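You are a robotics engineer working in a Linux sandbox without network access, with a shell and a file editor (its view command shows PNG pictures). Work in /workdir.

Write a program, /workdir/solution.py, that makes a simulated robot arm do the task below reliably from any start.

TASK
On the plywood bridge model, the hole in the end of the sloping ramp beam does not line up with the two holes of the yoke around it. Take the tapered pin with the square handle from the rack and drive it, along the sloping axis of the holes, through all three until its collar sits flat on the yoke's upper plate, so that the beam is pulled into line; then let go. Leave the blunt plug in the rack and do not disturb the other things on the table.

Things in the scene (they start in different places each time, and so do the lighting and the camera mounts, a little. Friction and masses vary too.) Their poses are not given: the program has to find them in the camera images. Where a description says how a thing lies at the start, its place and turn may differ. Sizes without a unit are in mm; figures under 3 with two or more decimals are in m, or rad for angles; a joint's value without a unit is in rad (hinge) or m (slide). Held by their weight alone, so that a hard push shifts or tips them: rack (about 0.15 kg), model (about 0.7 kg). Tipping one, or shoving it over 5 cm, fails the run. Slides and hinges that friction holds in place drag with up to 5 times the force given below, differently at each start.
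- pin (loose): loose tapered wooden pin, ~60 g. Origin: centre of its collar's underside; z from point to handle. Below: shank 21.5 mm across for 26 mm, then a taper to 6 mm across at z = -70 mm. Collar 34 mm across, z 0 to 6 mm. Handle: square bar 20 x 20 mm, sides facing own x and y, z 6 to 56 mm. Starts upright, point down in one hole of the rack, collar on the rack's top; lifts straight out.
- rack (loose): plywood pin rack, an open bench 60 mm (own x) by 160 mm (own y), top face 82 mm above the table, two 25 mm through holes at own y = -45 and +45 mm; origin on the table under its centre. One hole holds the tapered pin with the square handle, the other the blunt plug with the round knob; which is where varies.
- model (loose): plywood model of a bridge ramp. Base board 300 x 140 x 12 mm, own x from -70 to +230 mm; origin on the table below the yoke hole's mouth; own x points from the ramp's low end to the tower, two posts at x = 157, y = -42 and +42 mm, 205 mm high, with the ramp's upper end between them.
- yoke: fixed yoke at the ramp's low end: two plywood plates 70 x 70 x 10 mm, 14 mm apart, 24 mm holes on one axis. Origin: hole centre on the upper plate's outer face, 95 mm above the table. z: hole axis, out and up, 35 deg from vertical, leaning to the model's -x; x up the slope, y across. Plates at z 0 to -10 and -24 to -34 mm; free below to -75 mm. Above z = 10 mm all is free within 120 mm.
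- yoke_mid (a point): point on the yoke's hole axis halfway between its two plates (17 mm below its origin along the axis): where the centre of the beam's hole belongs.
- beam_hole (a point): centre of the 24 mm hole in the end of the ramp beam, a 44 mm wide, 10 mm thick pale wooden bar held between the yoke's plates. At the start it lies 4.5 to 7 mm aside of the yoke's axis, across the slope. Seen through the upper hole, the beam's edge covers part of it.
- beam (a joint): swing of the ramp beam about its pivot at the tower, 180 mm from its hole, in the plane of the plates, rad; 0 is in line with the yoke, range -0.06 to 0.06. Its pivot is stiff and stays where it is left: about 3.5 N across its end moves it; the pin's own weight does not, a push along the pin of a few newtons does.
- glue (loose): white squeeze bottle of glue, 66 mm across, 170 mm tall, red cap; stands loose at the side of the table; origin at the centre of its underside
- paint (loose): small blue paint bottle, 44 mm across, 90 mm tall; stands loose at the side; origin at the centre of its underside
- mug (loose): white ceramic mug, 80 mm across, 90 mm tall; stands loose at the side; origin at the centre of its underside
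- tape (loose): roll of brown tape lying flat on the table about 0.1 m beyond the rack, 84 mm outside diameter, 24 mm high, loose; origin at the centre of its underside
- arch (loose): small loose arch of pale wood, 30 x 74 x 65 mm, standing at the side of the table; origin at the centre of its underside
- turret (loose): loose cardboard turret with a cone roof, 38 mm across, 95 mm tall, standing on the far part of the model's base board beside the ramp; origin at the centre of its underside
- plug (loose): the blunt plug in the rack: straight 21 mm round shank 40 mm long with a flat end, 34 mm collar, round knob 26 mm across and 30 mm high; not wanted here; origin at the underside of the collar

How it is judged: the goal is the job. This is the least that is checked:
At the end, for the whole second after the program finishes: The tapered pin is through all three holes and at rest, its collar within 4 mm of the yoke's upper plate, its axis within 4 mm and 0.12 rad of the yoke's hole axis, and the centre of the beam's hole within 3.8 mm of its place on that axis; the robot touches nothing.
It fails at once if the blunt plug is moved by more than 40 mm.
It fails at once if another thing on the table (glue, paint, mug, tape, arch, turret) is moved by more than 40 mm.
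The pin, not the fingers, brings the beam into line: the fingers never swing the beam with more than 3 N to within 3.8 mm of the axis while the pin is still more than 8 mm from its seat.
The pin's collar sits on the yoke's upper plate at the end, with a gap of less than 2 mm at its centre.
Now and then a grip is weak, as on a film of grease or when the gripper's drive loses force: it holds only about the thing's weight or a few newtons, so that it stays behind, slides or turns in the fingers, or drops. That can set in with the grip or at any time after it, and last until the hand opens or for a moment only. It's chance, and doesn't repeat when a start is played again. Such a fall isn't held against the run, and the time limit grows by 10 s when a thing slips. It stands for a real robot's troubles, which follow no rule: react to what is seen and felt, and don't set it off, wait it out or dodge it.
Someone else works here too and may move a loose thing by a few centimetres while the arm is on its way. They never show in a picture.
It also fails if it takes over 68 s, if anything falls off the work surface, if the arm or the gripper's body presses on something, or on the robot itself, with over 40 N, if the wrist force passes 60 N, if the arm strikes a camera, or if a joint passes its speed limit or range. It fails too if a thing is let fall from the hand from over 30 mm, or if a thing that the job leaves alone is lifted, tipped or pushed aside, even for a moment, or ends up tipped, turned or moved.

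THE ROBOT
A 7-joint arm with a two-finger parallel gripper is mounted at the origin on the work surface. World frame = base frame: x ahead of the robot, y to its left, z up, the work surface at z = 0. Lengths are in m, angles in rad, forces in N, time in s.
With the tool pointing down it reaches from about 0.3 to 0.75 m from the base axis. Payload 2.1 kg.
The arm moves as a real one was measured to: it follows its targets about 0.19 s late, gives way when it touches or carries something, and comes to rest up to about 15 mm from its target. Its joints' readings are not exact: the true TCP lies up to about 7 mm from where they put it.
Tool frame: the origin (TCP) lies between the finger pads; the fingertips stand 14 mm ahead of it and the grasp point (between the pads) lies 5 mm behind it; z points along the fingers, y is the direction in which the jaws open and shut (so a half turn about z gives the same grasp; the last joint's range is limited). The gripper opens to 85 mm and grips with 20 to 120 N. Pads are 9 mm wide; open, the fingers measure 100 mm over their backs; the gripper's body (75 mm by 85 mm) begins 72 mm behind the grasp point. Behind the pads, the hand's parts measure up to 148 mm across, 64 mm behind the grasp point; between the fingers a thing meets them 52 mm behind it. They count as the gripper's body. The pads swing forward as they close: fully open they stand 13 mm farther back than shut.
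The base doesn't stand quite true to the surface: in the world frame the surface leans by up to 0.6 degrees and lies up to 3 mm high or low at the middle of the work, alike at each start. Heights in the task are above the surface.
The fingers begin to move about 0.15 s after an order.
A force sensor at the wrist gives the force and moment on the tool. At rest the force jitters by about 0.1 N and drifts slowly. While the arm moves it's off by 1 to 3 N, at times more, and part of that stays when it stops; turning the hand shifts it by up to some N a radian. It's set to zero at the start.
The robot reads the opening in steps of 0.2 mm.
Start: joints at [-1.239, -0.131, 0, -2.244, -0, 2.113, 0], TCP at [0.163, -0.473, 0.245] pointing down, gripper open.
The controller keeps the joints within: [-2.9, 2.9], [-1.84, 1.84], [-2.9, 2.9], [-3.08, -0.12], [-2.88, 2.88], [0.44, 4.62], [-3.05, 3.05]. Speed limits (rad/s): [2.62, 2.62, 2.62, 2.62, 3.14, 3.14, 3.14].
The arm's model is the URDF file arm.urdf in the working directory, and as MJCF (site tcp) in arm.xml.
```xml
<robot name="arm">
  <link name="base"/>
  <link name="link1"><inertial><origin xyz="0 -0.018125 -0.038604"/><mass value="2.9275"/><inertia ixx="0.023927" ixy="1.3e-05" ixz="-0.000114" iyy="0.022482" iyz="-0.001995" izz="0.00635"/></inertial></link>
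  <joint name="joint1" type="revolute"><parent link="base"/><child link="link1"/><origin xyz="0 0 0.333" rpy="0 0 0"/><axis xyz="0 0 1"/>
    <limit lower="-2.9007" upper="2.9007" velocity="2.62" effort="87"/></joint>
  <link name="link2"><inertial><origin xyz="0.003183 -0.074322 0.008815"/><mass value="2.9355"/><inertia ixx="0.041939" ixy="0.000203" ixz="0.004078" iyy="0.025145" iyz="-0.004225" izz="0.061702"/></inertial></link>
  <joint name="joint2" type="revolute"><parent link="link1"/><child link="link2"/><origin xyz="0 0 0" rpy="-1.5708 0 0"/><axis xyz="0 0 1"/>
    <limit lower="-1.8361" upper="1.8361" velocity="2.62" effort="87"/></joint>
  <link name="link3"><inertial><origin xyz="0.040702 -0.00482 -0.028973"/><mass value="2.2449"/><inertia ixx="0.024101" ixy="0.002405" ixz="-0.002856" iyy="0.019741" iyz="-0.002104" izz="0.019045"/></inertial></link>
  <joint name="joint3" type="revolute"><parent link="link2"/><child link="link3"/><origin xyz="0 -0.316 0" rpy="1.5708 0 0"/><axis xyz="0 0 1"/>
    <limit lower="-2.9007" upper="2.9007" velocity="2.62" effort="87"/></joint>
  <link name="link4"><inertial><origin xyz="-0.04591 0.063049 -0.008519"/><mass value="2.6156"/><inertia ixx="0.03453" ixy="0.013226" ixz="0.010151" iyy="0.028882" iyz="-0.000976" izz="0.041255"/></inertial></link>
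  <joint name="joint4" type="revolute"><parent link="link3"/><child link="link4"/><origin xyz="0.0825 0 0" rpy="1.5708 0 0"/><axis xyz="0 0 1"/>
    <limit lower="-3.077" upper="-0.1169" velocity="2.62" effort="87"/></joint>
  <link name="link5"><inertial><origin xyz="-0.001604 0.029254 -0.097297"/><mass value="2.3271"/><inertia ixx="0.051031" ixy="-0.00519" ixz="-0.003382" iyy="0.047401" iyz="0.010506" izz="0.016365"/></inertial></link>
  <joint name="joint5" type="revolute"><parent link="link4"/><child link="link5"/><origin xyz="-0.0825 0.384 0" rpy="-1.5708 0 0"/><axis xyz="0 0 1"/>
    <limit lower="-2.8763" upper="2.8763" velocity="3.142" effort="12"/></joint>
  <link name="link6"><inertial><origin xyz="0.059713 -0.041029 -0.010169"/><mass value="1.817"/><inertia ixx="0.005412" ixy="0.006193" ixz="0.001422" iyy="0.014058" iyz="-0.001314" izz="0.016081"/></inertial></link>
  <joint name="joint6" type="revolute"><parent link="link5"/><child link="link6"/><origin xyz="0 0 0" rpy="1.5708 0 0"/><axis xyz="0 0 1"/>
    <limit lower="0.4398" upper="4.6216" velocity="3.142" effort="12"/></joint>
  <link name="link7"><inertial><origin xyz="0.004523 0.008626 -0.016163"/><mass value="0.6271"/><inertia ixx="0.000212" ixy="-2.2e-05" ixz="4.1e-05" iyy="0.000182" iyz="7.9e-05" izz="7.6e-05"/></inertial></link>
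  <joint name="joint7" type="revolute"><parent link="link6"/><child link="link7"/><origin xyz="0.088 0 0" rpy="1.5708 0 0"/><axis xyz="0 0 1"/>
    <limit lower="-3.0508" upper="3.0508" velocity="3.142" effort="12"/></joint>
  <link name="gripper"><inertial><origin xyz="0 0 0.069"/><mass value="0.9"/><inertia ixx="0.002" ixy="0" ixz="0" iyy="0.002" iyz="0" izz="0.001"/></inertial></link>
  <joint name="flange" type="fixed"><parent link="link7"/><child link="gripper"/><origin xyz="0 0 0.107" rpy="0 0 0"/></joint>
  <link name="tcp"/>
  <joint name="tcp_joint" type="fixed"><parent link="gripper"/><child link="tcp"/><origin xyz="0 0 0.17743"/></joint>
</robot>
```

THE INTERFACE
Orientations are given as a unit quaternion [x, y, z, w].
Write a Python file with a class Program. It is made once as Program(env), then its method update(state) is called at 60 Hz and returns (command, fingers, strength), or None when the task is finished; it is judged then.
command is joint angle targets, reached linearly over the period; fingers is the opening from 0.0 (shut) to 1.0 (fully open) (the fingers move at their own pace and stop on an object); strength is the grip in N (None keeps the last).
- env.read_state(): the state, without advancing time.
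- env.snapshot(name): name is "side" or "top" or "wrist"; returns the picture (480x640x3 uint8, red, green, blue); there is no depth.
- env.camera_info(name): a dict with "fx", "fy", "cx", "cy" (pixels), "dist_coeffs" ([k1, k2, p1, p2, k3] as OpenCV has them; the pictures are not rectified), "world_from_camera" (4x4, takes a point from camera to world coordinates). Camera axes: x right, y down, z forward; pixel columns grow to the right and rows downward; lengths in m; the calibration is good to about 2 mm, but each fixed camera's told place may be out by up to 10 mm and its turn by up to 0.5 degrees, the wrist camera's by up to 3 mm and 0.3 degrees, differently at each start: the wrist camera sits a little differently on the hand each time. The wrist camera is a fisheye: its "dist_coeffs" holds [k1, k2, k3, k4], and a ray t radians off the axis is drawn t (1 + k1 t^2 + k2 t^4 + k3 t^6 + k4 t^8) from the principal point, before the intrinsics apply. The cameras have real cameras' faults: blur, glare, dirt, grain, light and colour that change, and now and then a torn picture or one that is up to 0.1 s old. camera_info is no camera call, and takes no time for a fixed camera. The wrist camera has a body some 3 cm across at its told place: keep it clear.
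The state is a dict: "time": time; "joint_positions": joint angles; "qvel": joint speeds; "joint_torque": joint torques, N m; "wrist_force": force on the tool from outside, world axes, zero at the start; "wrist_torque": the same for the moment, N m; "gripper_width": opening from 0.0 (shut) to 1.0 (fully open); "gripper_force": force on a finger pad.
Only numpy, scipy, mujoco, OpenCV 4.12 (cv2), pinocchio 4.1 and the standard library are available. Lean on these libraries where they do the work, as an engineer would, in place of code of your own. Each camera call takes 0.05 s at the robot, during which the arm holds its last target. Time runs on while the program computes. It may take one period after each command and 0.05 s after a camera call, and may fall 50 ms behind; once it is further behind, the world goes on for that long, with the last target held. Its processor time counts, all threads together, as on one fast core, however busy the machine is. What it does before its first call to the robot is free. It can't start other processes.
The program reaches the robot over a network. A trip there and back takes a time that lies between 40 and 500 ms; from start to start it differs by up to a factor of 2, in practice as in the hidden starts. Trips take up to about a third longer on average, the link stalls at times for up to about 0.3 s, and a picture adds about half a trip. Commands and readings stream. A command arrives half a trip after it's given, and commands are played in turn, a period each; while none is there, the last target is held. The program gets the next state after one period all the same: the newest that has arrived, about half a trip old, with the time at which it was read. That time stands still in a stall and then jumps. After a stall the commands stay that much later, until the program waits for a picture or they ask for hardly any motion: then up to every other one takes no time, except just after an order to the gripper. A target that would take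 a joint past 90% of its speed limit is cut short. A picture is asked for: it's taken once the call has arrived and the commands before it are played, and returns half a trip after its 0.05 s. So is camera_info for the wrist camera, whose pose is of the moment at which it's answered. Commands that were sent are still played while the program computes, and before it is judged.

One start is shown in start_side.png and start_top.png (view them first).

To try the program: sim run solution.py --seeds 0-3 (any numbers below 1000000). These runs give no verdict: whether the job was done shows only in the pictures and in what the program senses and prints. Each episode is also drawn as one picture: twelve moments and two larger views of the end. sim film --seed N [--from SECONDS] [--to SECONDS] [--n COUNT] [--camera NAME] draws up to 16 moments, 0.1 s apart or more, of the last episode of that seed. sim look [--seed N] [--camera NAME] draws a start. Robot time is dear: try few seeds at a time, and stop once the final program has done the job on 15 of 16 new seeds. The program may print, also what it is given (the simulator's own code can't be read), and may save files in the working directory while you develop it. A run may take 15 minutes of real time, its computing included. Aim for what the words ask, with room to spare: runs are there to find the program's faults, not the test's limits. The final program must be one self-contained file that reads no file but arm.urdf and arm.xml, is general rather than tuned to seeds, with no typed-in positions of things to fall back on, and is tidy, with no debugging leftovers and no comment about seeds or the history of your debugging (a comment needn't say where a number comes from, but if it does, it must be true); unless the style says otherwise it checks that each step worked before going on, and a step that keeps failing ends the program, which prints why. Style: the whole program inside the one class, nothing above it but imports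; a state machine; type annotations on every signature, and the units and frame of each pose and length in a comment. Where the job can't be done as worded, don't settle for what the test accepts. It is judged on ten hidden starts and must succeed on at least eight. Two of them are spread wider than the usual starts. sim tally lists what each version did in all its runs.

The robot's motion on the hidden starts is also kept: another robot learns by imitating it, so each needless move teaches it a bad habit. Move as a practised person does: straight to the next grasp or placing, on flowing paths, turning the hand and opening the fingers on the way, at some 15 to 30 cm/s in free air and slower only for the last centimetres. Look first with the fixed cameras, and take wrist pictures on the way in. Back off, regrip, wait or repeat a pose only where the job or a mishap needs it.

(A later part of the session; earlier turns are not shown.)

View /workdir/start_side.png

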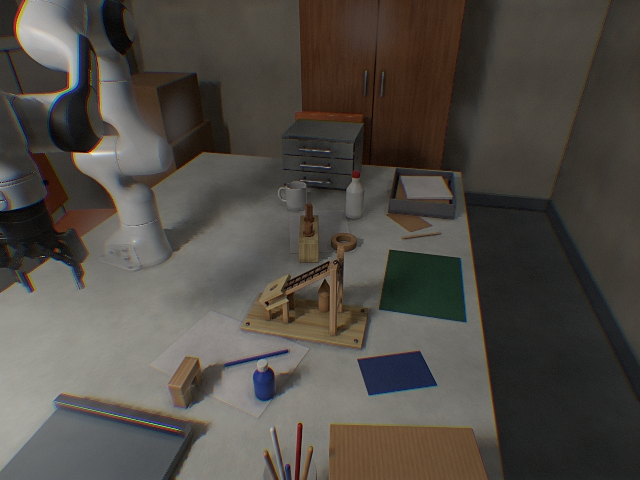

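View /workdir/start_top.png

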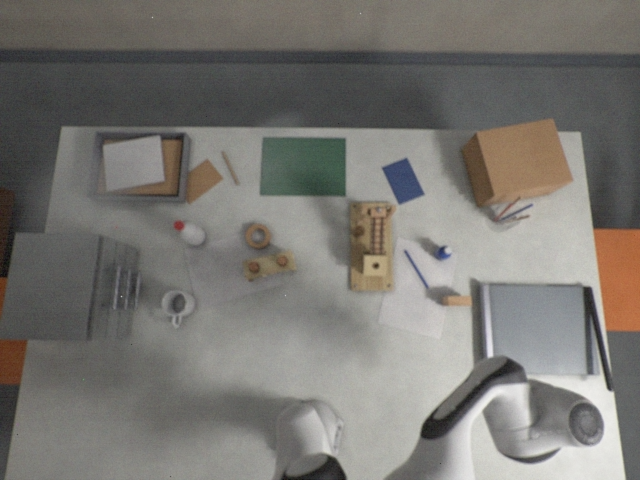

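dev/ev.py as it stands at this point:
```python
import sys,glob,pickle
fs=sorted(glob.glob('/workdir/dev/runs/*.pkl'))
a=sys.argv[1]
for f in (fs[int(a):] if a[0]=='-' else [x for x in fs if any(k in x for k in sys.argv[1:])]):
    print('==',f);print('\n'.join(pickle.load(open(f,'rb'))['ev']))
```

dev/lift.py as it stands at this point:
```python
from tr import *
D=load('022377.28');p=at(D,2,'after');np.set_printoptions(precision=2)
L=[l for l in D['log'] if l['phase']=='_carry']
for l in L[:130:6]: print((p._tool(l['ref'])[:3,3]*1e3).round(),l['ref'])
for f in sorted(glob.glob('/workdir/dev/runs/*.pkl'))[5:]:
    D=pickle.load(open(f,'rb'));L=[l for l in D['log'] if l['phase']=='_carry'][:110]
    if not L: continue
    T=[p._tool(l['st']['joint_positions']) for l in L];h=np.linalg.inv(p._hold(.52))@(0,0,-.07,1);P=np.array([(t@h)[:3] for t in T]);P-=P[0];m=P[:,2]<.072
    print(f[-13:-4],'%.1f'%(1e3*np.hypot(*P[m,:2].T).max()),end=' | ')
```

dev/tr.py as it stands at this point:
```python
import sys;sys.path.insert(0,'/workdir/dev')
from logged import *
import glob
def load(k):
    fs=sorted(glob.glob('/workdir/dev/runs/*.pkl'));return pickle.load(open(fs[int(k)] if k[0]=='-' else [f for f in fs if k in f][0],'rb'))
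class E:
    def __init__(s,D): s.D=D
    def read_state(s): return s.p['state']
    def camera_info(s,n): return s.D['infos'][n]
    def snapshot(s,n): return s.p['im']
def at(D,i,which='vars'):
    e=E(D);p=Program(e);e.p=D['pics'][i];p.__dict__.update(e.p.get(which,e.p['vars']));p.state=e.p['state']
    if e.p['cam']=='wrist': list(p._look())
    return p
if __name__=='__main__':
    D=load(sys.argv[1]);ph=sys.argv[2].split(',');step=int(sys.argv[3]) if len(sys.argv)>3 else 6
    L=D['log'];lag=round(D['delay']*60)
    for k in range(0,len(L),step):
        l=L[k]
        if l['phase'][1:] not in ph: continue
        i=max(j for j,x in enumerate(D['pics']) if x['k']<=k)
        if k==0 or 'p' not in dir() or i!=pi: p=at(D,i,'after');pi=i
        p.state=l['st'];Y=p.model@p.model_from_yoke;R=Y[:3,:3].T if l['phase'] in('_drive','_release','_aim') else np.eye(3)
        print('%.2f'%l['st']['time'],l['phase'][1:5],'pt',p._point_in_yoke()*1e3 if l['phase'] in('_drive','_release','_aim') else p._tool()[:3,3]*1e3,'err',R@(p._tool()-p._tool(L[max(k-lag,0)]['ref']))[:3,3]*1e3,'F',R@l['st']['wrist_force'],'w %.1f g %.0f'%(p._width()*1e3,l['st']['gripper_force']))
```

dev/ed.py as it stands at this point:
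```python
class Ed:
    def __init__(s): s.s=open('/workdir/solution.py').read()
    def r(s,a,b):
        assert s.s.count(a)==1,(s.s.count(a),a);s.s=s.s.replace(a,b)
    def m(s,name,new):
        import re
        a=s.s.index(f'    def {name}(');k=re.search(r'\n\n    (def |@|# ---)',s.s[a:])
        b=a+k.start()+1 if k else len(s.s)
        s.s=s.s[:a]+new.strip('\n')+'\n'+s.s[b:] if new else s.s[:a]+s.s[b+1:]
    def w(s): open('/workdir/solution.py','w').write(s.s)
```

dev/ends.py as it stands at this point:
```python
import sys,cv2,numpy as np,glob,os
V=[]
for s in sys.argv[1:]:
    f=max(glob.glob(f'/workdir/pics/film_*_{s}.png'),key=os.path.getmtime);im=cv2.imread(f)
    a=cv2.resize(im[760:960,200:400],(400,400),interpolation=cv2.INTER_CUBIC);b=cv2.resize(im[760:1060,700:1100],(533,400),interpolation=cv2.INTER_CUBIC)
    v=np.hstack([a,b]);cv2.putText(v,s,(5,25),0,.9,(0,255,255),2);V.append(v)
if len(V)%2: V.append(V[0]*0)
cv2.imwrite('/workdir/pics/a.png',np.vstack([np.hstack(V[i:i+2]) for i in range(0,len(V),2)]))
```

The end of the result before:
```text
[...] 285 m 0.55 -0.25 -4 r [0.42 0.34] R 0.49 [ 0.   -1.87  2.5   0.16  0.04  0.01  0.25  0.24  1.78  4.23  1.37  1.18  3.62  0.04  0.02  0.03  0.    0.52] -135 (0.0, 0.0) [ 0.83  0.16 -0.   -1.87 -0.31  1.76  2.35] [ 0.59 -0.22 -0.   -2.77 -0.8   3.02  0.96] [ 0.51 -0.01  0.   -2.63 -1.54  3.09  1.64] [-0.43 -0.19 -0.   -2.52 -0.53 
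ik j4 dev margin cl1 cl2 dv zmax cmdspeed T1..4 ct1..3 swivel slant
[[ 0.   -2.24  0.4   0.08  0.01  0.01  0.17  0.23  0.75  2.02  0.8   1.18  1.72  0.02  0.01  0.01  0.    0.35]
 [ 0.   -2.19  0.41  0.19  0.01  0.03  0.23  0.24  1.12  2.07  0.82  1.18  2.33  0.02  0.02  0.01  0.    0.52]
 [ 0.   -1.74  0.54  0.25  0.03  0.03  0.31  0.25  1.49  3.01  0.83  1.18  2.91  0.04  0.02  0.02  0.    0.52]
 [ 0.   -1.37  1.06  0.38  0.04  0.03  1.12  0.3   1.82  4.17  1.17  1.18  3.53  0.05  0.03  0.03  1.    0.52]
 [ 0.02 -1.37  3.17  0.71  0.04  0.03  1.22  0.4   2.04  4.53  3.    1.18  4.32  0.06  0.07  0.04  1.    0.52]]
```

```bash
cd /workdir && awk 'length>120{print FNR": "length}' solution.py; cp solution.py dev/v6.py; sim run dev/logged.py --seeds 107 | grep -v -e printed; python dev/sum.py -1; python dev/ev.py -1 | head -14; sim tally | tail -2
```

```text
seed 107: ran (23.68 s, 1.18 s of it while the program computed)
  peaks (forces smoothed over 0.04 s; joint_speed as a share of its limit): {'wrist_N': 23.03, 'joint_speed': 0.45}
    8.0 s: the grip is weak
    The pin is seated.
    log 022779.42 delay 0.26
seed 107 drawn, picture: /workdir/pics/film_68_107.png
1 run
022779.42 T 21.8 weak 81 beam -5.5 entry [-0.1 -3.5] seat [  1.    1.2 -72.8] Fwedge 4 Fmax [ 7.   1.6 26.4] moved 4.7 gap -0.4 tilt [-0.4 -0.1] sl 30 [-1.8 31.7] -0.65
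       -> ('line_up', 'the grip is weak') err [ 0.5  0.5 -1.5] w 28.1
== /workdir/dev/runs/022779.42.pkl
0.00 _survey
    -> ('find_in_rack', '') err [0. 0. 0.] w 85.1
0.00 _find_in_rack
    _see_pads None [] [ 0.   0.5 -0. ]
    _see_rack True [0.8, 0.23] [ 589.4 -309.1    2.5][-0.6 -0.1 42.6]
    _see_model True [0.66, 0.66] [506.  117.6 -11.3][-0.7 -0.3  7.9]
    _see_pin_in_rack True [0.75] [ 619.1 -341.3   85. ][ -0.9   0.6 100.4]
    -> ('line_up', '') err [-0.5 -0.8  0.2] w 50.1
3.36 _line_up
    _see_pads None [] [ 0.   0.5 -0. ]
    _see_rack True [0.79, 0.79] [ 588.8 -309.2    2.6][-1.5 -0.1 42.2]
    _see_pin_in_rack True [0.79] [ 618.2 -340.6   85.7][ -1.4   0.7 102.2]
    -> ('grasp', '') err [-0.8  1.2  2.1] w 50.1
version 12, solution.py: 4 runs, on seeds 112-115; peak wrist force 13 N, highest fall 0 mm, largest shift of a thing to be left alone 0 mm
The program as it stands hasn't run.
```

```bash
cd /workdir && sim tally | tail -4; python dev/lift.py | tail -1 | tr '|' '\n' | tail -3; python dev/tr.py -1 drive,release 5 | sed -n 24,52p; sim film --seed 107 --n 2 --camera top
```

```text
version 10, dev/fault.py: 2 runs, on seeds 12,23; peak wrist force 28 N, highest fall 2 mm, largest shift of a thing to be left alone 3 mm
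version 11, dev/logged.py: 13 runs, on seeds 100-111; peak wrist force 24 N, highest fall 0 mm, largest shift of a thing to be left alone 17 mm
version 12, solution.py: 4 runs, on seeds 112-115; peak wrist force 13 N, highest fall 0 mm, largest shift of a thing to be left alone 0 mm
The program as it stands hasn't run.
 022428.94 5.2 
 022779.42 15.4 
 19.14 driv pt [ -3.6  -0.9 -46.5] err [-2.8 -0.9  1.9] F [ 2.4 -0.7  3.8] w 17.9 g 78
19.22 driv pt [ -3.4  -0.8 -49.2] err [-2.5 -1.1  2.5] F [ 2.6 -1.1  3. ] w 17.9 g 79
19.31 driv pt [ -3.3  -0.8 -52.8] err [-2.3 -1.2  2.3] F [ 3.1 -0.8  3.7] w 17.9 g 79
19.39 driv pt [ -3.2  -0.8 -56.2] err [-2.3 -1.2  2.2] F [ 3.3 -0.7  3.2] w 17.9 g 79
19.48 driv pt [ -3.4  -0.7 -60. ] err [-2.4 -1.2  1.6] F [ 3.7 -0.2  1.9] w 17.9 g 79
19.57 driv pt [ -3.4  -0.7 -63. ] err [-2.5 -1.2  1.4] F [ 3.7 -0.6  2.8] w 17.9 g 79
19.64 driv pt [ -3.5  -0.7 -65.2] err [-2.6 -1.2  1.5] F [ 3.9 -0.6  2.4] w 17.9 g 79
19.73 driv pt [ -3.5  -0.7 -67. ] err [-2.6 -1.1  1.2] F [ 4.  -0.8  2.4] w 17.9 g 79
19.82 driv pt [ -3.5  -0.7 -68.6] err [-2.6 -1.1  0.9] F [ 4.4 -0.8  2.5] w 17.9 g 79
19.90 driv pt [ -3.5  -0.7 -69.8] err [-2.6 -1.1  0.8] F [ 4.9 -1.1  3.3] w 17.9 g 79
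19.98 driv pt [ -2.5  -0.4 -70.5] err [-1.7 -0.8  1.1] F [ 4.8 -2.5 18. ] w 17.9 g 80
20.06 rele pt [ -1.8   0.1 -71. ] err [-1.  -0.4  1.5] F [ 4.7 -2.  18.3] w 17.9 g 80
20.15 rele pt [ -0.8   0.5 -71.6] err [-0.1  0.   1.7] F [ 5.2 -1.9 19. ] w 17.9 g 80
20.23 rele pt [ -0.1   0.8 -72.1] err [0.6 0.3 1.9] F [ 6.2 -2.  20.9] w 17.9 g 80
20.31 rele pt [  0.6   1.1 -72.7] err [ 2.3  0.9 -1.7] F [ 6.7 -2.1 22.2] w 17.9 g 81
20.40 rele pt [  1.1   1.2 -72.8] err [ 2.6  1.  -1.8] F [ 4.1 -1.4 14.8] w 17.9 g 80
20.48 rele pt [  1.3   1.1 -72.7] err [ 2.9  1.  -1.7] F [0.3 0.4 0.8] w 17.9 g 78
20.57 rele pt [  1.9   0.8 -72.3] err [ 3.3  0.7 -1.3] F [-0.3  1.4 -1.1] w 17.9 g 78
20.65 rele pt [  2.    0.7 -72. ] err [ 3.4  0.6 -1.1] F [-0.1  0.3 -0. ] w 27.4 g 0
20.73 rele pt [  2.3   0.  -72. ] err [ 3.7 -0.  -1. ] F [-0.2  0.4 -0.1] w 38.5 g 0
20.81 rele pt [  2.4  -0.7 -72. ] err [ 3.8 -0.7 -1. ] F [-0.2 -0.   0.1] w 49.6 g 0
20.89 rele pt [  2.5  -1.1 -72. ] err [ 3.8 -1.  -1. ] F [0.  0.4 0.2] w 50.1 g 0
20.98 rele pt [  2.5  -1.2 -71.9] err [ 3.8 -1.1 -1. ] F [-0.1  0.1 -0.1] w 50.1 g 0
21.05 rele pt [  2.2  -1.  -71.3] err [ 3.4 -1.  -1. ] F [ 0.1  0.3 -0.5] w 50.1 g 0
21.14 rele pt [  1.   -0.5 -68.4] err [ 2.2 -0.8 -0.7] F [-0.2  0.3 -0.7] w 50.1 g 0
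21.23 rele pt [  0.2   0.2 -63.4] err [ 1.2 -0.5 -0.9] F [ 0.4 -0.2  0.5] w 50.1 g 0
21.32 rele pt [ -0.2   0.6 -56.9] err [ 0.9 -0.1 -0.6] F [-0.2  0.4 -0.7] w 50.1 g 0
21.40 rele pt [ -0.7   0.8 -50.7] err [ 0.9 -0.  -0.8] F [-0.6  0.6  0.4] w 50.1 g 0
21.48 rele pt [ -1.    1.1 -44.8] err [ 0.8  0.1 -1.5] F [0.3 0.1 0.1] w 50.1 g 0
picture: /workdir/pics/part_14_107.png
```

```bash
cd /workdir && python dev/tr.py -1 carry 6 | head -30; python dev/ev.py -1 | sed -n 14,30p; python - <<'E'
import cv2,numpy as np
im=cv2.GaussianBlur(cv2.imread('/workdir/pics/part_14_107.png',0),(0,0),.7).astype(float)
a,b=im[110:330,120:480],im[110:330,720:1080];b=b*np.median(a/b)
cv2.imwrite('/workdir/pics/a.png',cv2.resize(np.clip(np.dstack([b,b,a])*1.4,0,255).astype(np.uint8),None,fx=3,fy=3,interpolation=cv2.INTER_CUBIC))
E
```

View /workdir/pics/a.png

```text
6.47 carr pt [ 617.8 -338.6  112.1] err [ 0.2 -0.3  1.1] F [-0.2  0.2 -0.7] w 18.1 g 78
6.58 carr pt [ 617.8 -338.6  112.1] err [ 0.2 -0.3  1.1] F [ 0.   0.4 -0.7] w 18.1 g 79
6.68 carr pt [ 617.8 -338.6  112.1] err [ 0.2 -0.3  1.1] F [ 0.1  0.5 -0.9] w 19.7 g 10
6.78 carr pt [ 617.8 -338.6  112.1] err [ 0.2 -0.3  1. ] F [-0.   0.5 -0.2] w 19.7 g 7
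6.88 carr pt [ 618.1 -338.8  113. ] err [ 0.5 -0.5  0.2] F [ 0.1  0.6 -0.7] w 19.7 g 7
6.98 carr pt [ 618.4 -338.8  116.5] err [ 0.8 -0.4  0.2] F [ 0.1  0.2 -0.7] w 19.7 g 6
7.08 carr pt [ 618.6 -338.8  119.1] err [ 0.9 -0.4  1.3] F [-0.4  1.  -0.1] w 19.7 g 6
7.17 carr pt [ 618.6 -338.8  119.4] err [ 1.  -0.5  1.6] F [ 0.2  0.5 -0.7] w 19.7 g 6
7.28 carr pt [ 618.2 -338.3  118.5] err [ 1.  -0.3  1.7] F [0.3 0.8 0.7] w 19.7 g 6
7.38 carr pt [ 617.3 -337.6  116. ] err [ 1.  -0.2  1.4] F [-0.   0.9  0.3] w 19.7 g 7
7.47 carr pt [ 617.1 -337.4  114.3] err [ 0.7 -0.  -0.5] F [0.1 0.5 0.1] w 19.7 g 7
7.58 carr pt [ 617.6 -337.7  114.4] err [ 0.3  0.4 -2.3] F [ 0.3  0.4 -0.6] w 19.7 g 7
7.68 carr pt [ 618.1 -337.5  115.1] err [ 0.5  0.8 -1.9] F [-0.1  0.6 -0.2] w 19.7 g 7
7.78 carr pt [ 618.2 -337.5  115.4] err [ 0.6  0.8 -1.5] F [ 0.2  0.3 -0.3] w 19.7 g 7
7.88 carr pt [ 618.1 -337.8  115.4] err [ 0.5  0.5 -1.5] F [ 0.2  0.5 -0.4] w 19.7 g 7
13.36 carr pt [ 622.2 -340.7  119.3] err [ 0.3 -0.3  1.4] F [-0.2  1.1  1.7] w 17.9 g 78
13.45 carr pt [ 622.2 -340.7  119.3] err [ 0.3 -0.3  1.4] F [-0.1  0.6  0.8] w 17.9 g 78
13.55 carr pt [ 622.2 -340.7  119.3] err [ 0.3 -0.3  1.4] F [-0.2  0.8  0.5] w 17.9 g 78
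13.66 carr pt [ 622.2 -340.7  119.3] err [ 0.3 -0.3  1.3] F [0.2 0.5 0.6] w 17.9 g 78
13.75 carr pt [ 622.3 -340.7  119.5] err [ 0.3 -0.3  1. ] F [-0.1  0.8 -0.7] w 17.9 g 78
13.86 carr pt [ 622.4 -340.8  121.3] err [ 0.4 -0.4  0.2] F [-0.   0.7 -1.3] w 17.9 g 78
13.95 carr pt [ 622.7 -340.6  126.8] err [ 0.5 -0.2 -1.1] F [-0.2  0.8 -1.4] w 17.9 g 78
14.05 carr pt [ 623.1 -340.5  137.3] err [ 0.8 -0.2 -1.6] F [ 0.3  0.6 -1.8] w 17.9 g 78
14.16 carr pt [ 623.4 -340.8  152.9] err [ 1.  -0.4 -0.3] F [ 0.2  0.4 -0.4] w 17.9 g 78
14.25 carr pt [ 624.2 -341.5  169.3] err [ 1.6 -1.1 -0.9] F [ 0.4  0.1 -1.6] w 17.9 g 78
14.36 carr pt [ 624.9 -342.2  191.7] err [ 2.3 -1.8  1.5] F [ 0.4 -0.6 -0.9] w 17.9 g 78
14.45 carr pt [ 625.2 -341.4  211.1] err [ 2.6 -2.1 -0.2] F [-0.3 -0.8 -0.3] w 17.9 g 78
14.55 carr pt [ 625.1 -334.6  226.6] err [ 2.5 -2.1 -0.5] F [-0.1  0.4  0.9] w 17.9 g 78
14.66 carr pt [ 625.4 -316.1  232. ] err [ 2.7 -0.  -0.7] F [0.2 0.3 0.6] w 17.9 g 78
14.75 carr pt [ 624.8 -292.9  229.1] err [ 2.3 -1.5 -1. ] F [-0.2  0.4  0.3] w 17.9 g 78
    -> ('grasp', '') err [-0.8  1.2  2.1] w 50.1
4.86 _grasp
    -> ('carry', '') err [ 0.2 -0.3  1.2] w 18.1
6.41 _carry
    -> ('line_up', 'the grip is weak') err [ 0.5  0.5 -1.5] w 28.1
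7.97 _line_up
    _see_pads None [] [ 0.   0.7 -0. ]
    _see_rack True [0.85, 0.85] [ 590.2 -310.6    8.9][-1.9 -0.2 42.7]
    _see_pin_in_rack True [0.82] [ 619.8 -341.3   92.3][-1.8  0.8 93.5]
    -> ('grasp', '') err [-0.2  0.5  0.7] w 50.1
11.85 _grasp
    -> ('carry', '') err [ 0.3 -0.3  1.4] w 17.9
13.36 _carry
    -> ('aim', '') err [ 6.3 -0.1  2.3] w 17.9
16.57 _aim
    _see_pin_in_hand True [0.97, 0.73, 0.52, 0.75, 0.9] 29.8 [-1.8  0.  31.7]
    _see_model True [0.74, 0.42] [513.5 124.1   2.9][-1.  -1.2  8.7]
```

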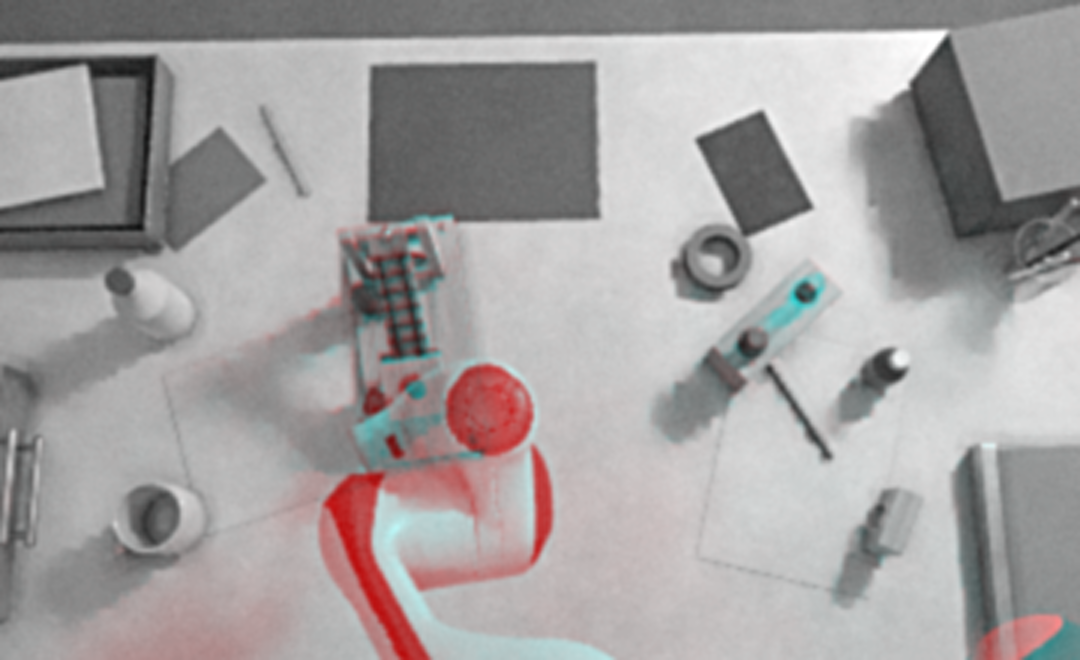

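```bash
cd /workdir && python - <<'E'
import sys;sys.path.insert(0,'dev')
from ed import *
e=Ed()
e.r('''        start = self._tool(self.joints)  # world_from_tool
        rise =''','''        start, elbow = self._tool(self.joints), self.elbow  # world_from_tool; rad
        rise =''')
e.r('''            return "aim", ""
        if self.held:
''','''            return "aim", ""
        self.elbow = elbow
        if self.held:
''')
e.r('''        over = self._pose(0.06 * self._way_out()) @ grasp  # world_from_tool
        yield from self._glide(self._route(self.joints, self._reach(over, self.elbow)), 0.45)
''','''        start, out = self._tool(self.joints), 0.06 * self._way_out()  # world_from_tool; m, world axes
        legs = [(self.joints, self.FAST)]
        if self._apart(start, grasp) < 0.04:  # the fingers are still around the handle
            legs = self._legs([(self._pose(share * out) @ start, 0.15) for share in (1 / 3, 2 / 3, 1)])
        legs += self._route(legs[-1][0], self._reach(self._pose(out) @ grasp, self.elbow))
        yield from self._glide(legs, 0.45)
''')
e.w()
E
cp solution.py dev/v7.py; echo "weak 0.45 0.5" > dev/mode; sim run dev/fault.py --seeds 107 | grep -v -e printed; python dev/sum.py -1; python dev/ev.py -1 | grep -v _see
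```

```text
seed 107: ran (21.46 s, 1.14 s of it while the program computed)
  peaks (forces smoothed over 0.04 s; joint_speed as a share of its limit): {'wrist_N': 20.21, 'joint_speed': 0.45}
    weak at 0.48333333333333334 [ 0.6 -0.3  0.1]
    8.1 s: the grip is weak
    The pin is seated.
    log 022848.05 delay 0.26
seed 107 drawn, picture: /workdir/pics/film_69_107.png
1 run
022848.05 T 19.6 weak 24 beam -5.5 entry [-0.1 -3.6] seat [ -0.1   1.8 -73.9] Fwedge 4 Fmax [ 5.5  1.9 19.8] moved 5.0 gap -0.1 tilt [-0.8 -0. ] sl 20 [-3.5 32.1] -0.65
       -> ('line_up', 'the grip is weak') err [-0.3 -0.4 -0.3] w 30.1
== /workdir/dev/runs/022848.05.pkl
0.00 _survey
    -> ('find_in_rack', '') err [0. 0. 0.] w 85.1
0.00 _find_in_rack
    -> ('line_up', '') err [-0.5 -0.8  0.2] w 50.1
3.36 _line_up
    -> ('grasp', '') err [-0.8  1.2  2. ] w 50.1
4.86 _grasp
    -> ('carry', '') err [ 0.2 -0.4  1.2] w 18.1
6.42 _carry
    -> ('line_up', 'the grip is weak') err [-0.3 -0.4 -0.3] w 30.1
8.11 _line_up
    -> ('grasp', '') err [ 1.4  0.1 -0.1] w 50.1
9.37 _grasp
    -> ('carry', '') err [ 0.1 -0.5  1.3] w 18.1
10.93 _carry
    -> ('aim', '') err [ 7.8 -6.4  0.9] w 18.1
14.34 _aim
    -> ('drive', '') err [ 2.4 -1.8 -1.2] w 18.1
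14.68 _drive
    -> ('release', '') err [-3.7 -0.5  1.2] w 18.1
17.87 _release
    -> ('inspect', '') err [ 3.9  1.8 -5.5] w 50.1
19.60 _inspect
    -> ('done', '') err [ 2.2 -0.2 -0.9] w 50.1
```

```bash
cd /workdir && sed -n 1,440p solution.py; awk 'length>120{print FNR": "length}' solution.py
```

```text
import itertools
from collections.abc import Callable, Generator, Sequence
from typing import Any, NamedTuple

import cv2
import numpy as np
import pinocchio
from scipy.interpolate import CubicSpline
from scipy.ndimage import convolve1d
from scipy.spatial import ConvexHull


class Program:
    """Takes the tapered pin from the rack and drives it through the yoke and the beam.

    The handle is gripped at a slant. The hand then stays near upright at the sloping yoke,
    clear of the elbow's limit, and the wrist camera sees the pin from the side.

    Units are m, rad, N and s unless a comment says mm or px. A pose is a 4x4 matrix; "a_from_b"
    takes points from frame b to frame a. "World" is the base frame as the joint readings give it.
    The other frames are those of the task: tool, camera, pin, plug, rack, model and yoke.
    """

    Steps = Generator[None, None, Any]  # yields once per control period
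    Legs = list[tuple[np.ndarray, float]]  # (joints in rad, TCP speed on the way there in m/s)
    Elbow = tuple[float, float]  # rough second and third joint (rad), which set the elbow's sideways lean
    Blockers = Sequence[tuple[Sequence["Program.Solid"], np.ndarray]]  # (shape, world_from_shape)

    class Solid(NamedTuple):
        """A convex part of a thing, in the thing's frame (m)."""
        edges: np.ndarray  # per sample: point, tangent, normals of the two faces that meet there
        planes: np.ndarray  # per face: outward normal and offset
        rounding: float  # radius of its edges

    class Outline(NamedTuple):
        """The edge samples of a shape that the wrist camera sees."""
        points: np.ndarray  # m, shape's frame
        pixels: np.ndarray  # px
        normals: np.ndarray  # outward unit vectors in the picture
        rim: np.ndarray  # True on the silhouette, False on a crease

    class View(NamedTuple):
        """A wrist picture, prepared for fitting."""
        tool: np.ndarray  # world_from_tool when it was taken
        hand: list["Program.Solid"]  # the hand's shape then
        slopes: np.ndarray  # relative gradients per px: brightness and redness along x, then along y
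        brightness: np.ndarray
        redness: np.ndarray  # 0 on the table, larger on wood, largest on the pin

    class Failure(Exception):
        """A step has failed too often."""

    PERIOD = 1 / 60  # s
    MAX_VISITS = 6  # entries into one state before the program gives up

    # Arm: joint ranges short of a stretched elbow and a flipped wrist (rad), cruising speeds (rad/s)
    # and working posture (rad).
    LOWER = np.array([-2.9, -1.84, -2.9, -3.08, -2.3, 0.44, -3.05])
    UPPER = np.array([2.9, 1.84, 2.9, -0.6, 2.3, 3.25, 3.05])
    CRUISE = np.array([1.1, 1.1, 1.1, 1.1, 1.4, 1.4, 1.6])
    POSTURE = np.array([0.0, 0.0, 0.0, -2.2, 0.0, 2.0, 2.1])
    # Leaning the elbow turns the last joint away from its limit. Each lean comes with its cost.
    UPRIGHT = (0.0, 0.0)
    ELBOWS = [(UPRIGHT, 0.0)] + [((a * second, b * third), cost) for second, third, cost in
                                 ((0.38, 0.65, 0.15), (0.55, 0.85, 0.6)) for a in (-1, 1) for b in (-1, 1)]
    # The arm follows its targets like springs and dampers in the joints (N m/rad, N m s/rad) and at
    # the flange (N/m and N m/rad, N s/m and N m s/rad), against dry friction that grows with load.
    JOINT_SPRING = np.array([40.0, 30.0, 50.0, 25.0, 35.0, 25.0, 10.0])
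    JOINT_DAMPER = np.array([4.0, 6.0, 5.0, 5.0, 3.0, 2.0, 1.0])
    FLANGE_SPRING = np.array([400.0, 400.0, 400.0, 15.0, 15.0, 15.0])
    FLANGE_DAMPER = np.array([37.0, 37.0, 37.0, 2.0, 2.0, 2.0])
    FRICTION = np.array([0.67, 0.29, 0.62, 0.83, 0.83, 0.52, 0.385])  # N m
    FRICTION_PER_LOAD = np.array([0.0, 0.02, 0.0, 0.002, 0.0, 0.025, 0.0])  # N m per N m of gravity torque
    VISCOSITY = np.array([0.39, 0.34, 0.3, 0.08, 0.24, 0.12, 0.06])  # N m s/rad
    ROTOR = np.array([0.23, 0.24, 0.15, 0.13, 0.09, 0.03, 0.05])  # kg m^2, inertia that arm.urdf leaves out
    SAG = 1.9  # N, weight at the flange that the arm does not hold up by itself

    # Hand.
    STROKE = 0.085  # m between the pads when fully open
    OPENING = 0.050  # m between the pads around the handle
    GRIP = 80.0  # N
    GRASP_BACK = 0.005  # m from the TCP back to the grasp point
    # Spheres that cover the hand and its camera: centre (tool frame) and radius, m.
    HAND = np.array([[0, 0.028, -0.005, 0.012], [0, -0.028, -0.005, 0.012], [0, 0.04, -0.05, 0.024],
                     [0, -0.04, -0.05, 0.024], [0, 0, -0.11, 0.05], [0, 0, -0.17, 0.05],
                     [0, 0, -0.24, 0.06], [-0.083, 0, -0.165, 0.027]])

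    # Slants of the grasp (rad between the fingers and the pin) with their costs: pin standing, pin lying.
    SLANTS = ((0.52, 0.0), (0.35, 0.8), (0.17, 2.0))
    TABLE_SLANTS = ((0.75, 0.0), (0.95, 0.3), (1.15, 0.8), (1.35, 1.5), (1.55, 2.5))

    # Things.
    HANDLE = 0.020  # m across
    GRASP_HEIGHT = 0.030  # m, grasp point along the pin's z
    SHANK = 0.070  # m from the pin's point to its collar
    PIN_WEIGHT = 0.6  # N
    RACK_HOLES = ((0.0, -0.045, 0.082), (0.0, 0.045, 0.082))  # m, rack frame
    SLOPE = np.radians(35)  # rad from the vertical to the yoke's axis
    BEAM_LENGTH = 0.180  # m from the beam's hole to its pivot

    # Motion.
    FAST, SLOW = 0.27, 0.09  # m/s in free air and over the last centimetres
    COMFORT = (0.34, 0.64)  # m from the base axis, between which the hand takes its first look at a thing
    SIGHT_GAP = 0.045  # m from the plate to the pin's point when both are looked at
    # Speed along the axis (m/s) over the depth of the pin's point (m): slow at the mouth and at the seat.
    PACE = ((-0.022, -0.004, 0.014, 0.022, 0.038, 0.059, 0.067, 0.074),
            (0.08, 0.04, 0.04, 0.055, 0.04, 0.04, 0.015, 0.008))
    # Force down the slope (N) over the same depth (m).
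    BEARING = ((0.034, 0.044, 0.058, 0.068), (0.0, 3.5, 3.5, 5.5))
    # Push beyond the beam's drag (N) at which a standstill counts as the seat, over the same depth (m).
    SEAT_PUSH = ((0.060, 0.065), (22.0, 3.5))
    DOUBT = 0.015  # m, extra berth given to the model in passing
    BARRED = 100.0  # cost of a pose that is out of reach or touches something
    MAX_PUSH = 38.0  # N along the pin

    def __init__(self, env: Any) -> None:
        self.env = env
        self.arm = pinocchio.buildModelFromUrdf("arm.urdf")
        self.arm_data = self.arm.createData()
        self.tcp = self.arm.getFrameId("tcp")
        self.flange = self.arm.getFrameId("gripper")
        self.down = self._pose(turn=(np.pi, 0, 0))  # frame_from_tool for a tool that points along a frame's -z
        self.model_from_yoke = self._pose((0, 0, 0.095), (0, -self.SLOPE, 0))  # m, rad
        self._build_shapes()

        self.state: dict[str, Any] = {}
        self.view: Program.View | None = None
        self.joints = np.zeros(7)  # rad, where the arm is meant to be
        self.command = np.zeros(7)  # rad
        self.home = np.eye(4)  # world_from_tool at the start, out of the top camera's way
        self.posture = self.POSTURE.copy()  # rad, with the hand turned to the side that suits the layout
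        self.elbow = self.UPRIGHT  # the lean that the elbow keeps
        self.opening = self.STROKE  # m between the pads, as ordered
        self.held = False  # the pin is in the fingers
        self.felt_seat = False  # the last push ended against a stop at the seat's depth
        self.lens = np.eye(3), np.zeros(4)  # wrist camera matrix (px) and fisheye coefficients
        self.told_mount = np.eye(4)  # tool_from_camera as told
        self.mount = np.eye(4)  # tool_from_camera as corrected by the sight of the pads
        self.model = np.eye(4)  # world_from_model
        self.rack = np.eye(4)  # world_from_rack
        self.pin = np.eye(4)  # world_from_pin, as last seen or felt
        self.plug = self._pose((0, 0, -1))  # world_from_plug, out of the way until it has been seen
        self.place = "rack"  # where the pin is, or was taken from: "rack", "table" or "yoke"
        self.vantages = itertools.cycle((0.0, -0.9, -1.8))  # rad, hand's turns when looking for a fallen pin
        self.pin_from_tool = np.eye(4)  # the grasp, planned or seen
        self.roll = 0.0  # rad, turn of the held pin about the yoke's axis
        self.beam_offset = 0.0  # m, beam's hole along the yoke's y
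        self.machine = self._run()

    def update(self, state: dict[str, Any]) -> tuple[np.ndarray, float, float] | None:
        """Advances the state machine by one period: joint targets (rad), opening (0 to 1), grip (N)."""
        self.state = state
        try:
            next(self.machine)
        except StopIteration:
            return None
        except self.Failure as failure:
            print(f"Giving up: {failure}")
            return None
        return self.command, self.opening / self.STROKE, self.GRIP

    # ---------------------------------------------------------------- state machine

    def _run(self) -> Steps:
        """Runs the states. Each returns the next one's name and, after a mishap, what went wrong."""
        states: dict[str, Callable[[], Program.Steps]] = {
            "survey": self._survey, "find_in_rack": self._find_in_rack, "find_fallen": self._find_fallen,
            "line_up": self._line_up, "grasp": self._grasp, "carry": self._carry, "aim": self._aim,
            "drive": self._drive, "release": self._release, "inspect": self._inspect}
        visits = dict.fromkeys(states, 0)
        self.joints = self.state["joint_positions"].copy()
        self.command = self.joints.copy()
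        self.home = self._tool()
        info = self.env.camera_info("wrist")
        self.lens = self._camera_matrix(info), np.asarray(info["dist_coeffs"], float)
        self.told_mount = self.mount = self._inverse(self.home) @ info["world_from_camera"]
        name, last_mishap = "survey", ""
        while name != "done":
            visits[name] += 1
            if visits[name] > self.MAX_VISITS:
                raise self.Failure(f"step '{name}' keeps failing: {last_mishap}")
            name, mishap = yield from states[name]()
            if mishap:
                last_mishap = mishap
                print(f"{self.state['time']:.1f} s: {mishap}")
        print("The pin is seated.")

    def _survey(self) -> Steps:
        """Finds the model and the rack in the top camera."""
        if self._apart(self._tool(), self.home) > 0.05:
            yield from self._travel(self._pose((0, 0, 0.08)) @ self.home, 0.33)  # m, world z
        image = self.env.snapshot("top")
        board, board_score = self._find_slab(image, 0.012, (0.30, 0.14), None)  # world_from_board, at its centre
        self.model = board @ self._pose((-0.08, 0, 0))  # m, board frame
        self.rack, rack_score = self._find_slab(image, 0.082, (0.06, 0.16), board)
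        if min(board_score, rack_score) < 0.08:
            yield from self._wait(0.2)
            return "survey", "the top camera does not show the model and the rack"
        self._plan_posture()
        return "carry" if self.held else "find_in_rack", ""

    def _find_in_rack(self) -> Steps:
        """Looks down at the rack to tell the pin from the plug and see how its handle is turned."""
        self.opening, self.place = self.OPENING, "rack"
        yield from self._travel(self._over(self.rack, 0.225, self.posture[6]) @ self._hold(0.4), 0.24)
        if not (yield from self._observe(self._see_rack)):
            return "survey", "the rack is not where it was"
        self._see_model(0.55)
        if not self._see_pin_in_rack():
            self.pin = self.rack
            return "find_fallen", "the pin is not in the rack"
        return "line_up", ""

    def _find_fallen(self) -> Steps:
        """Looks for the pin lying near where it was lost, from another side each time."""
        self.opening, self.place = self.OPENING, "table"
        wrist = self.posture[6] + next(self.vantages) * np.sign(self.posture[6])  # rad, last joint
        above = self._over(self.pin, 0.27, wrist) @ self.down @ self._pose((0.06, 0, 0))  # world_from_tool
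        yield from self._travel(above, 0.24)
        yield from self._look()
        self._see_model(0.55)
        self._see_rack(0.55)
        if self._see_pin_lying(0.24):
            return "line_up", ""
        if self._see_pin_in_rack():
            self.place = "rack"
            return "line_up", ""
        return "find_fallen", "the fallen pin is not in sight"

    def _line_up(self) -> Steps:
        """Brings the open fingers just over the handle and looks again."""
        grasp = self._plan_grasp()  # world_from_tool
        start, out = self._tool(self.joints), 0.06 * self._way_out()  # world_from_tool; m, world axes
        legs = [(self.joints, self.FAST)]
        if self._apart(start, grasp) < 0.04:  # the fingers are still around the handle
            legs = self._legs([(self._pose(share * out) @ start, 0.15) for share in (1 / 3, 2 / 3, 1)])
        legs += self._route(legs[-1][0], self._reach(self._pose(out) @ grasp, self.elbow))
        yield from self._glide(legs, 0.45)
        before = self.pin  # world_from_pin
        sight, search = {"rack": (lambda: self._see_rack() and self._see_pin_in_rack(), "find_in_rack"),
                         "table": (lambda: self._see_pin_lying(0.04), "find_fallen"),
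                         "yoke": (lambda: self._see_model() and self._see_pin_in_yoke(), "find_fallen")}[self.place]
        if not (yield from self._observe(sight)):
            return search, "the pin is not under the hand"
        self.pin = max(self._sides(), key=lambda side: side[:3, 0] @ before[:3, 0])
        if self._apart(self.pin, before) > 0.014 or np.abs(self.pin - before)[:3, :3].max() > 0.3:
            return "line_up", "the pin has been moved"
        return "grasp", ""

    def _grasp(self) -> Steps:
        """Comes down around the handle and closes on it."""
        grasp = self.pin @ self.pin_from_tool  # world_from_tool
        rest = self.state["wrist_force"].copy()  # N, world axes

        def untouched() -> bool:
            return np.linalg.norm(self.state["wrist_force"] - rest) < 8.0

        legs = self._legs([(self._pose(0.025 * self._way_out()) @ grasp, 0.15), (grasp, self.SLOW)])
        mishap = "the fingers ran into something"
        if (yield from self._glide(legs, 0.35, untouched)):
            yield from self._close()
            if self._holding() and self._apart(self._tool(), grasp) < 0.008:
                self.held = True
                self.pin_from_tool = self._hold(*self._grasp_terms(self._inverse(self.pin) @ self._tool()))
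                if self.place != "yoke":
                    return "carry", ""
                self.roll = self._roll_in_yoke()
                return "drive", ""
            mishap = "the fingers did not close on the handle"
            yield from self._open()
        return "line_up", mishap

    def _carry(self) -> Steps:
        """Lifts the pin clear and swings it onto the yoke's axis.

        If the grip weakens while the pin is still over its hole, the pin is put back."""
        start, elbow = self._tool(self.joints), self.elbow  # world_from_tool; rad
        rise = self._rise(start)  # m along world z

        def sound() -> bool:
            over_hole = self.place == "rack" and rise > 0 and self._apart(self._tool(self.joints), start, 2) < 0.004
            return self._still_held() and not (over_hole and self.state["gripper_force"] < 0.3 * self.GRIP)

        legs = self._legs([(self._pose((0, 0, share * rise)) @ start, min(0.08 + 0.22 * share, 0.24))
                           for share in np.linspace(0, 1, 9)[1:]])
        if (yield from self._glide(legs + self._route_to_yoke(legs[-1][0]), watch=sound)):
            return "aim", ""
        self.elbow = elbow
        if self.held:
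            heights = np.linspace(self._tool(self.joints)[2, 3] - start[2, 3], 0.006, 7)[1:]  # m above the start
            yield from self._glide(self._legs([(self._pose((0, 0, z)) @ start, 0.15) for z in heights]), 0.35)
            yield from self._open()
            self.pin = start @ self._inverse(self.pin_from_tool)
            return "line_up", "the grip is weak"
        in_hole = self.place == "rack" and self._apart(self.pin, self.rack, 2) < 0.07
        return "find_in_rack" if in_hole else "find_fallen", "the pin slipped out of the fingers"

    def _aim(self) -> Steps:
        """Looks at pin and yoke together, and lines the pin up again if it is far off the axis."""
        seen = yield from self._observe(self._see_pin_in_hand)
        if not self._still_held():
            return "find_fallen", "the pin slipped out of the fingers"
        if not seen:
            return "aim", "the pin cannot be made out in the fingers"
        if not (self._see_model() or (yield from self._observe(self._see_model))):
            return "survey", "the model is not where it was"
        self._see_beam()
        point = self._point_in_yoke()  # m, yoke frame
        askew = np.linalg.norm(np.cross(self.pin[:3, 2], self._yoke()[:3, 2]))  # rad
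        cost, joints = self._price_insertion(self.pin_from_tool, self.roll, self.elbow)
        in_reach = cost < self.BARRED and abs(joints - self.joints).max() < 0.7
        if in_reach and np.hypot(*point[:2]) < point[2] - 0.01 < 0.07 and point[2] > 0.024 and askew < 0.15:
            return "drive", ""
        yield from self._glide(self._route_to_yoke(self.joints), 0.4)
        return "aim", "the model has been moved, or the pin has turned in the fingers"

    def _drive(self) -> Steps:
        """Brings the point into the hole and pushes the pin on until its collar meets the plate.

        A push along the sloping axis alone would slide the model over the table, so the pin also
        bears down the slope, which turns the whole force toward the vertical."""
        yoke = self._yoke()  # world_from_yoke
        rest = self.state["wrist_force"].copy()  # N, world axes
        wanted = deepest = -self._point_in_yoke()[2]  # m, depth of the point below the plate's face
        path = self._axis_path(wanted)
        speed, since = 0.0, self.state["time"]  # m/s along the axis; s, when the pin last advanced
        push = steady = drag = 0.0  # N along the axis: lightly smoothed, heavily smoothed, and that of the beam
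        lowest = 0.0  # m along the yoke's x, where the pin lies against the hole's lower side
        while True:
            point = self._point_in_yoke()  # m, yoke frame
            depth = -point[2]
            if depth > 0.03:  # a model that slides away lets the pin drift up the slope without going in
                lowest = min(lowest, point[0])
                depth -= np.tan(self.SLOPE) * (point[0] - lowest)
            if depth > deepest + 0.0006:
                deepest, since = depth, self.state["time"]
            push += 0.35 * (float((self.state["wrist_force"] - rest) @ yoke[:3, 2]) - push)
            steady += 0.08 * (push - steady)
            if depth < 0.058:
                drag = steady

            if depth < 0.024 and (push > (4.5 if depth > -0.008 else 8.0) or not self._holding()):
                yield from self._relax()
                yield from self._back_off(depth + self.SIGHT_GAP, 0.12)
                return "aim", "the pin's point did not go in"
            firm = push > drag + np.interp(depth, *self.SEAT_PUSH, left=np.inf)
            self.felt_seat = firm and self.state["time"] > since + 0.15
            if self.felt_seat:
                return "release", ""
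            if depth > 0.04 and (not self._holding() or point[0] < -0.014):
                return "release", "the pin slipped in the fingers"
            if push > self.MAX_PUSH or wanted > path.x[-1]:
                return "release", "the pin stopped short of its seat"

            pace = np.interp(min(wanted, depth + 0.025), *self.PACE)  # m/s, brisker while the pin is held back
            gain = float(np.clip((pace - speed) / 0.08, -0.4, 0.4))  # m/s^2
            speed += gain * self.PERIOD
            wanted += speed * self.PERIOD
            bearing = np.interp(wanted, *self.BEARING) + 0.25 * max(steady - 5.0, 0.0)  # N
            self._servo(path(wanted), path(wanted, 1) * speed, path(wanted, 2) * speed ** 2 + path(wanted, 1) * gain,
                        -bearing * yoke[:3, 0], self._apply(yoke, np.array([0, 0, -0.012])))
            yield

    def _release(self) -> Steps:
        """Lets go and backs away, unless the pin turns out to be beside the yoke."""
        yield from self._relax()
        self.pin = self._tool() @ self._inverse(self.pin_from_tool)
        if not self.felt_seat and self._holding():
            before = self._yoke()  # world_from_yoke
            yield from self._observe(self._see_model)
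            if self._apart(self._yoke(), before) > 0.025:
                yield from self._back_off(self.SIGHT_GAP - self._point_in_yoke()[2], 0.12)
                return "aim", "the model has been moved"
        self.place = "yoke"
        yield from self._open()
        yield from self._back_off(0.06, 0.18)
        return "inspect", ""

    def _inspect(self) -> Steps:
        """Checks that the stop that was felt is the collar lying on the plate."""
        if not (yield from self._observe(lambda: self._see_model() and self._see_pin_in_yoke())):
            return "find_fallen", "the pin is not in the yoke"
        gap = (self._inverse(self._yoke()) @ self.pin)[2, 3]  # m along the yoke's z
        if self.felt_seat and gap < 0.0035:  # the picture gives the gap to about 2 mm
            return "done", ""
        return "line_up", f"the pin needs another push, its collar seems {1000 * gap:.0f} mm off the plate"

    # ---------------------------------------------------------------- planning

    def _yoke(self) -> np.ndarray:
        """world_from_yoke."""
        return self.model @ self.model_from_yoke

    def _over(self, thing: np.ndarray, height: float, wrist: float) -> np.ndarray:
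        """An upright world_from_frame at height (m) over a thing (world_from_thing), or as near it as is
        comfortable, turned so that a tool pointing down in it has the last joint at wrist (rad)."""
        bearing = np.arctan2(thing[1, 3], thing[0, 3])  # rad about world z
        radius = np.clip(np.hypot(*thing[:2, 3]), *self.COMFORT)  # m
        return self._pose((radius * np.cos(bearing), radius * np.sin(bearing), height), (0, 0, bearing - wrist))

    def _way_out(self) -> np.ndarray:
        """The direction (world axes) from which the fingers come to the handle."""
        return np.array([0.0, 0.0, 1.0]) if self.place == "table" else self.pin[:3, 2]

    def _rise(self, grasp: np.ndarray) -> float:
        """How far (m along world z) the pin is lifted from a grasp (world_from_tool) before it is carried off."""
        return max({"rack": 0.242, "table": 0.19, "yoke": 0.0}[self.place] - grasp[2, 3], 0.0)

    def _sides(self) -> list[np.ndarray]:
        """The poses (world_from_pin) from whose -x side the pin may be gripped.

        A lying pin is taken from above; the closing jaws roll its handle square."""
        if self.place != "table":
            return [self.pin @ self._pose(turn=(0, 0, quarter * np.pi / 2)) for quarter in range(4)]
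        return [self.pin @ self._pose(turn=(0, 0, np.arctan2(-self.pin[2, 1], -self.pin[2, 0])))]

    def _hold(self, slant: float, point: Sequence[float] = (0, 0, GRASP_HEIGHT)) -> np.ndarray:
        """pin_from_tool for a grasp at point (m, pin frame) with the hand leaning by slant (rad)
        to its camera's side."""
        return self._pose(point) @ self.down @ self._pose(turn=(0, slant, 0)) @ self._pose((0, 0, self.GRASP_BACK))

    def _grasp_terms(self, pin_from_tool: np.ndarray) -> tuple[float, np.ndarray]:
        """Slant (rad) and grasp point (m, pin frame) of a grasp, once the jaws have centred the handle."""
        point = self._apply(pin_from_tool, np.array([0, 0, -self.GRASP_BACK])) * (1, 0, 1)
        return float(np.arctan2(pin_from_tool[0, 2], -pin_from_tool[2, 2])), point

    def _on_axis(self, gap: float) -> np.ndarray:
        """world_from_tool that puts the held pin's point gap (m) above the upper plate.

        The point enters halfway between the yoke's hole and the beam's, where there is most room."""
        aside = np.interp(gap, (-0.050, -0.022), (0.0, self.beam_offset / 2))  # m along the yoke's y
        yoke_from_pin = self._pose((0, aside, gap + self.SHANK), (0, 0, self.roll))
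        return self._yoke() @ yoke_from_pin @ self.pin_from_tool

    def _axis_path(self, first: float) -> CubicSpline:
        """Joints (rad) over the point's depth (m), easing from the present pose at depth first onto the axis."""
        depths = np.arange(first, max(first, self.SHANK) + 0.04, 0.004)
        knots = np.array([joints for joints, _ in self._legs([(self._on_axis(-depth), 0.0) for depth in depths])])
        eased = np.clip((depths - first) / max(-0.008 - first, 0.016), 0, 1)
        return CubicSpline(depths, knots + np.outer(0.5 + 0.5 * np.cos(np.pi * eased), self.joints - knots[0]))
```

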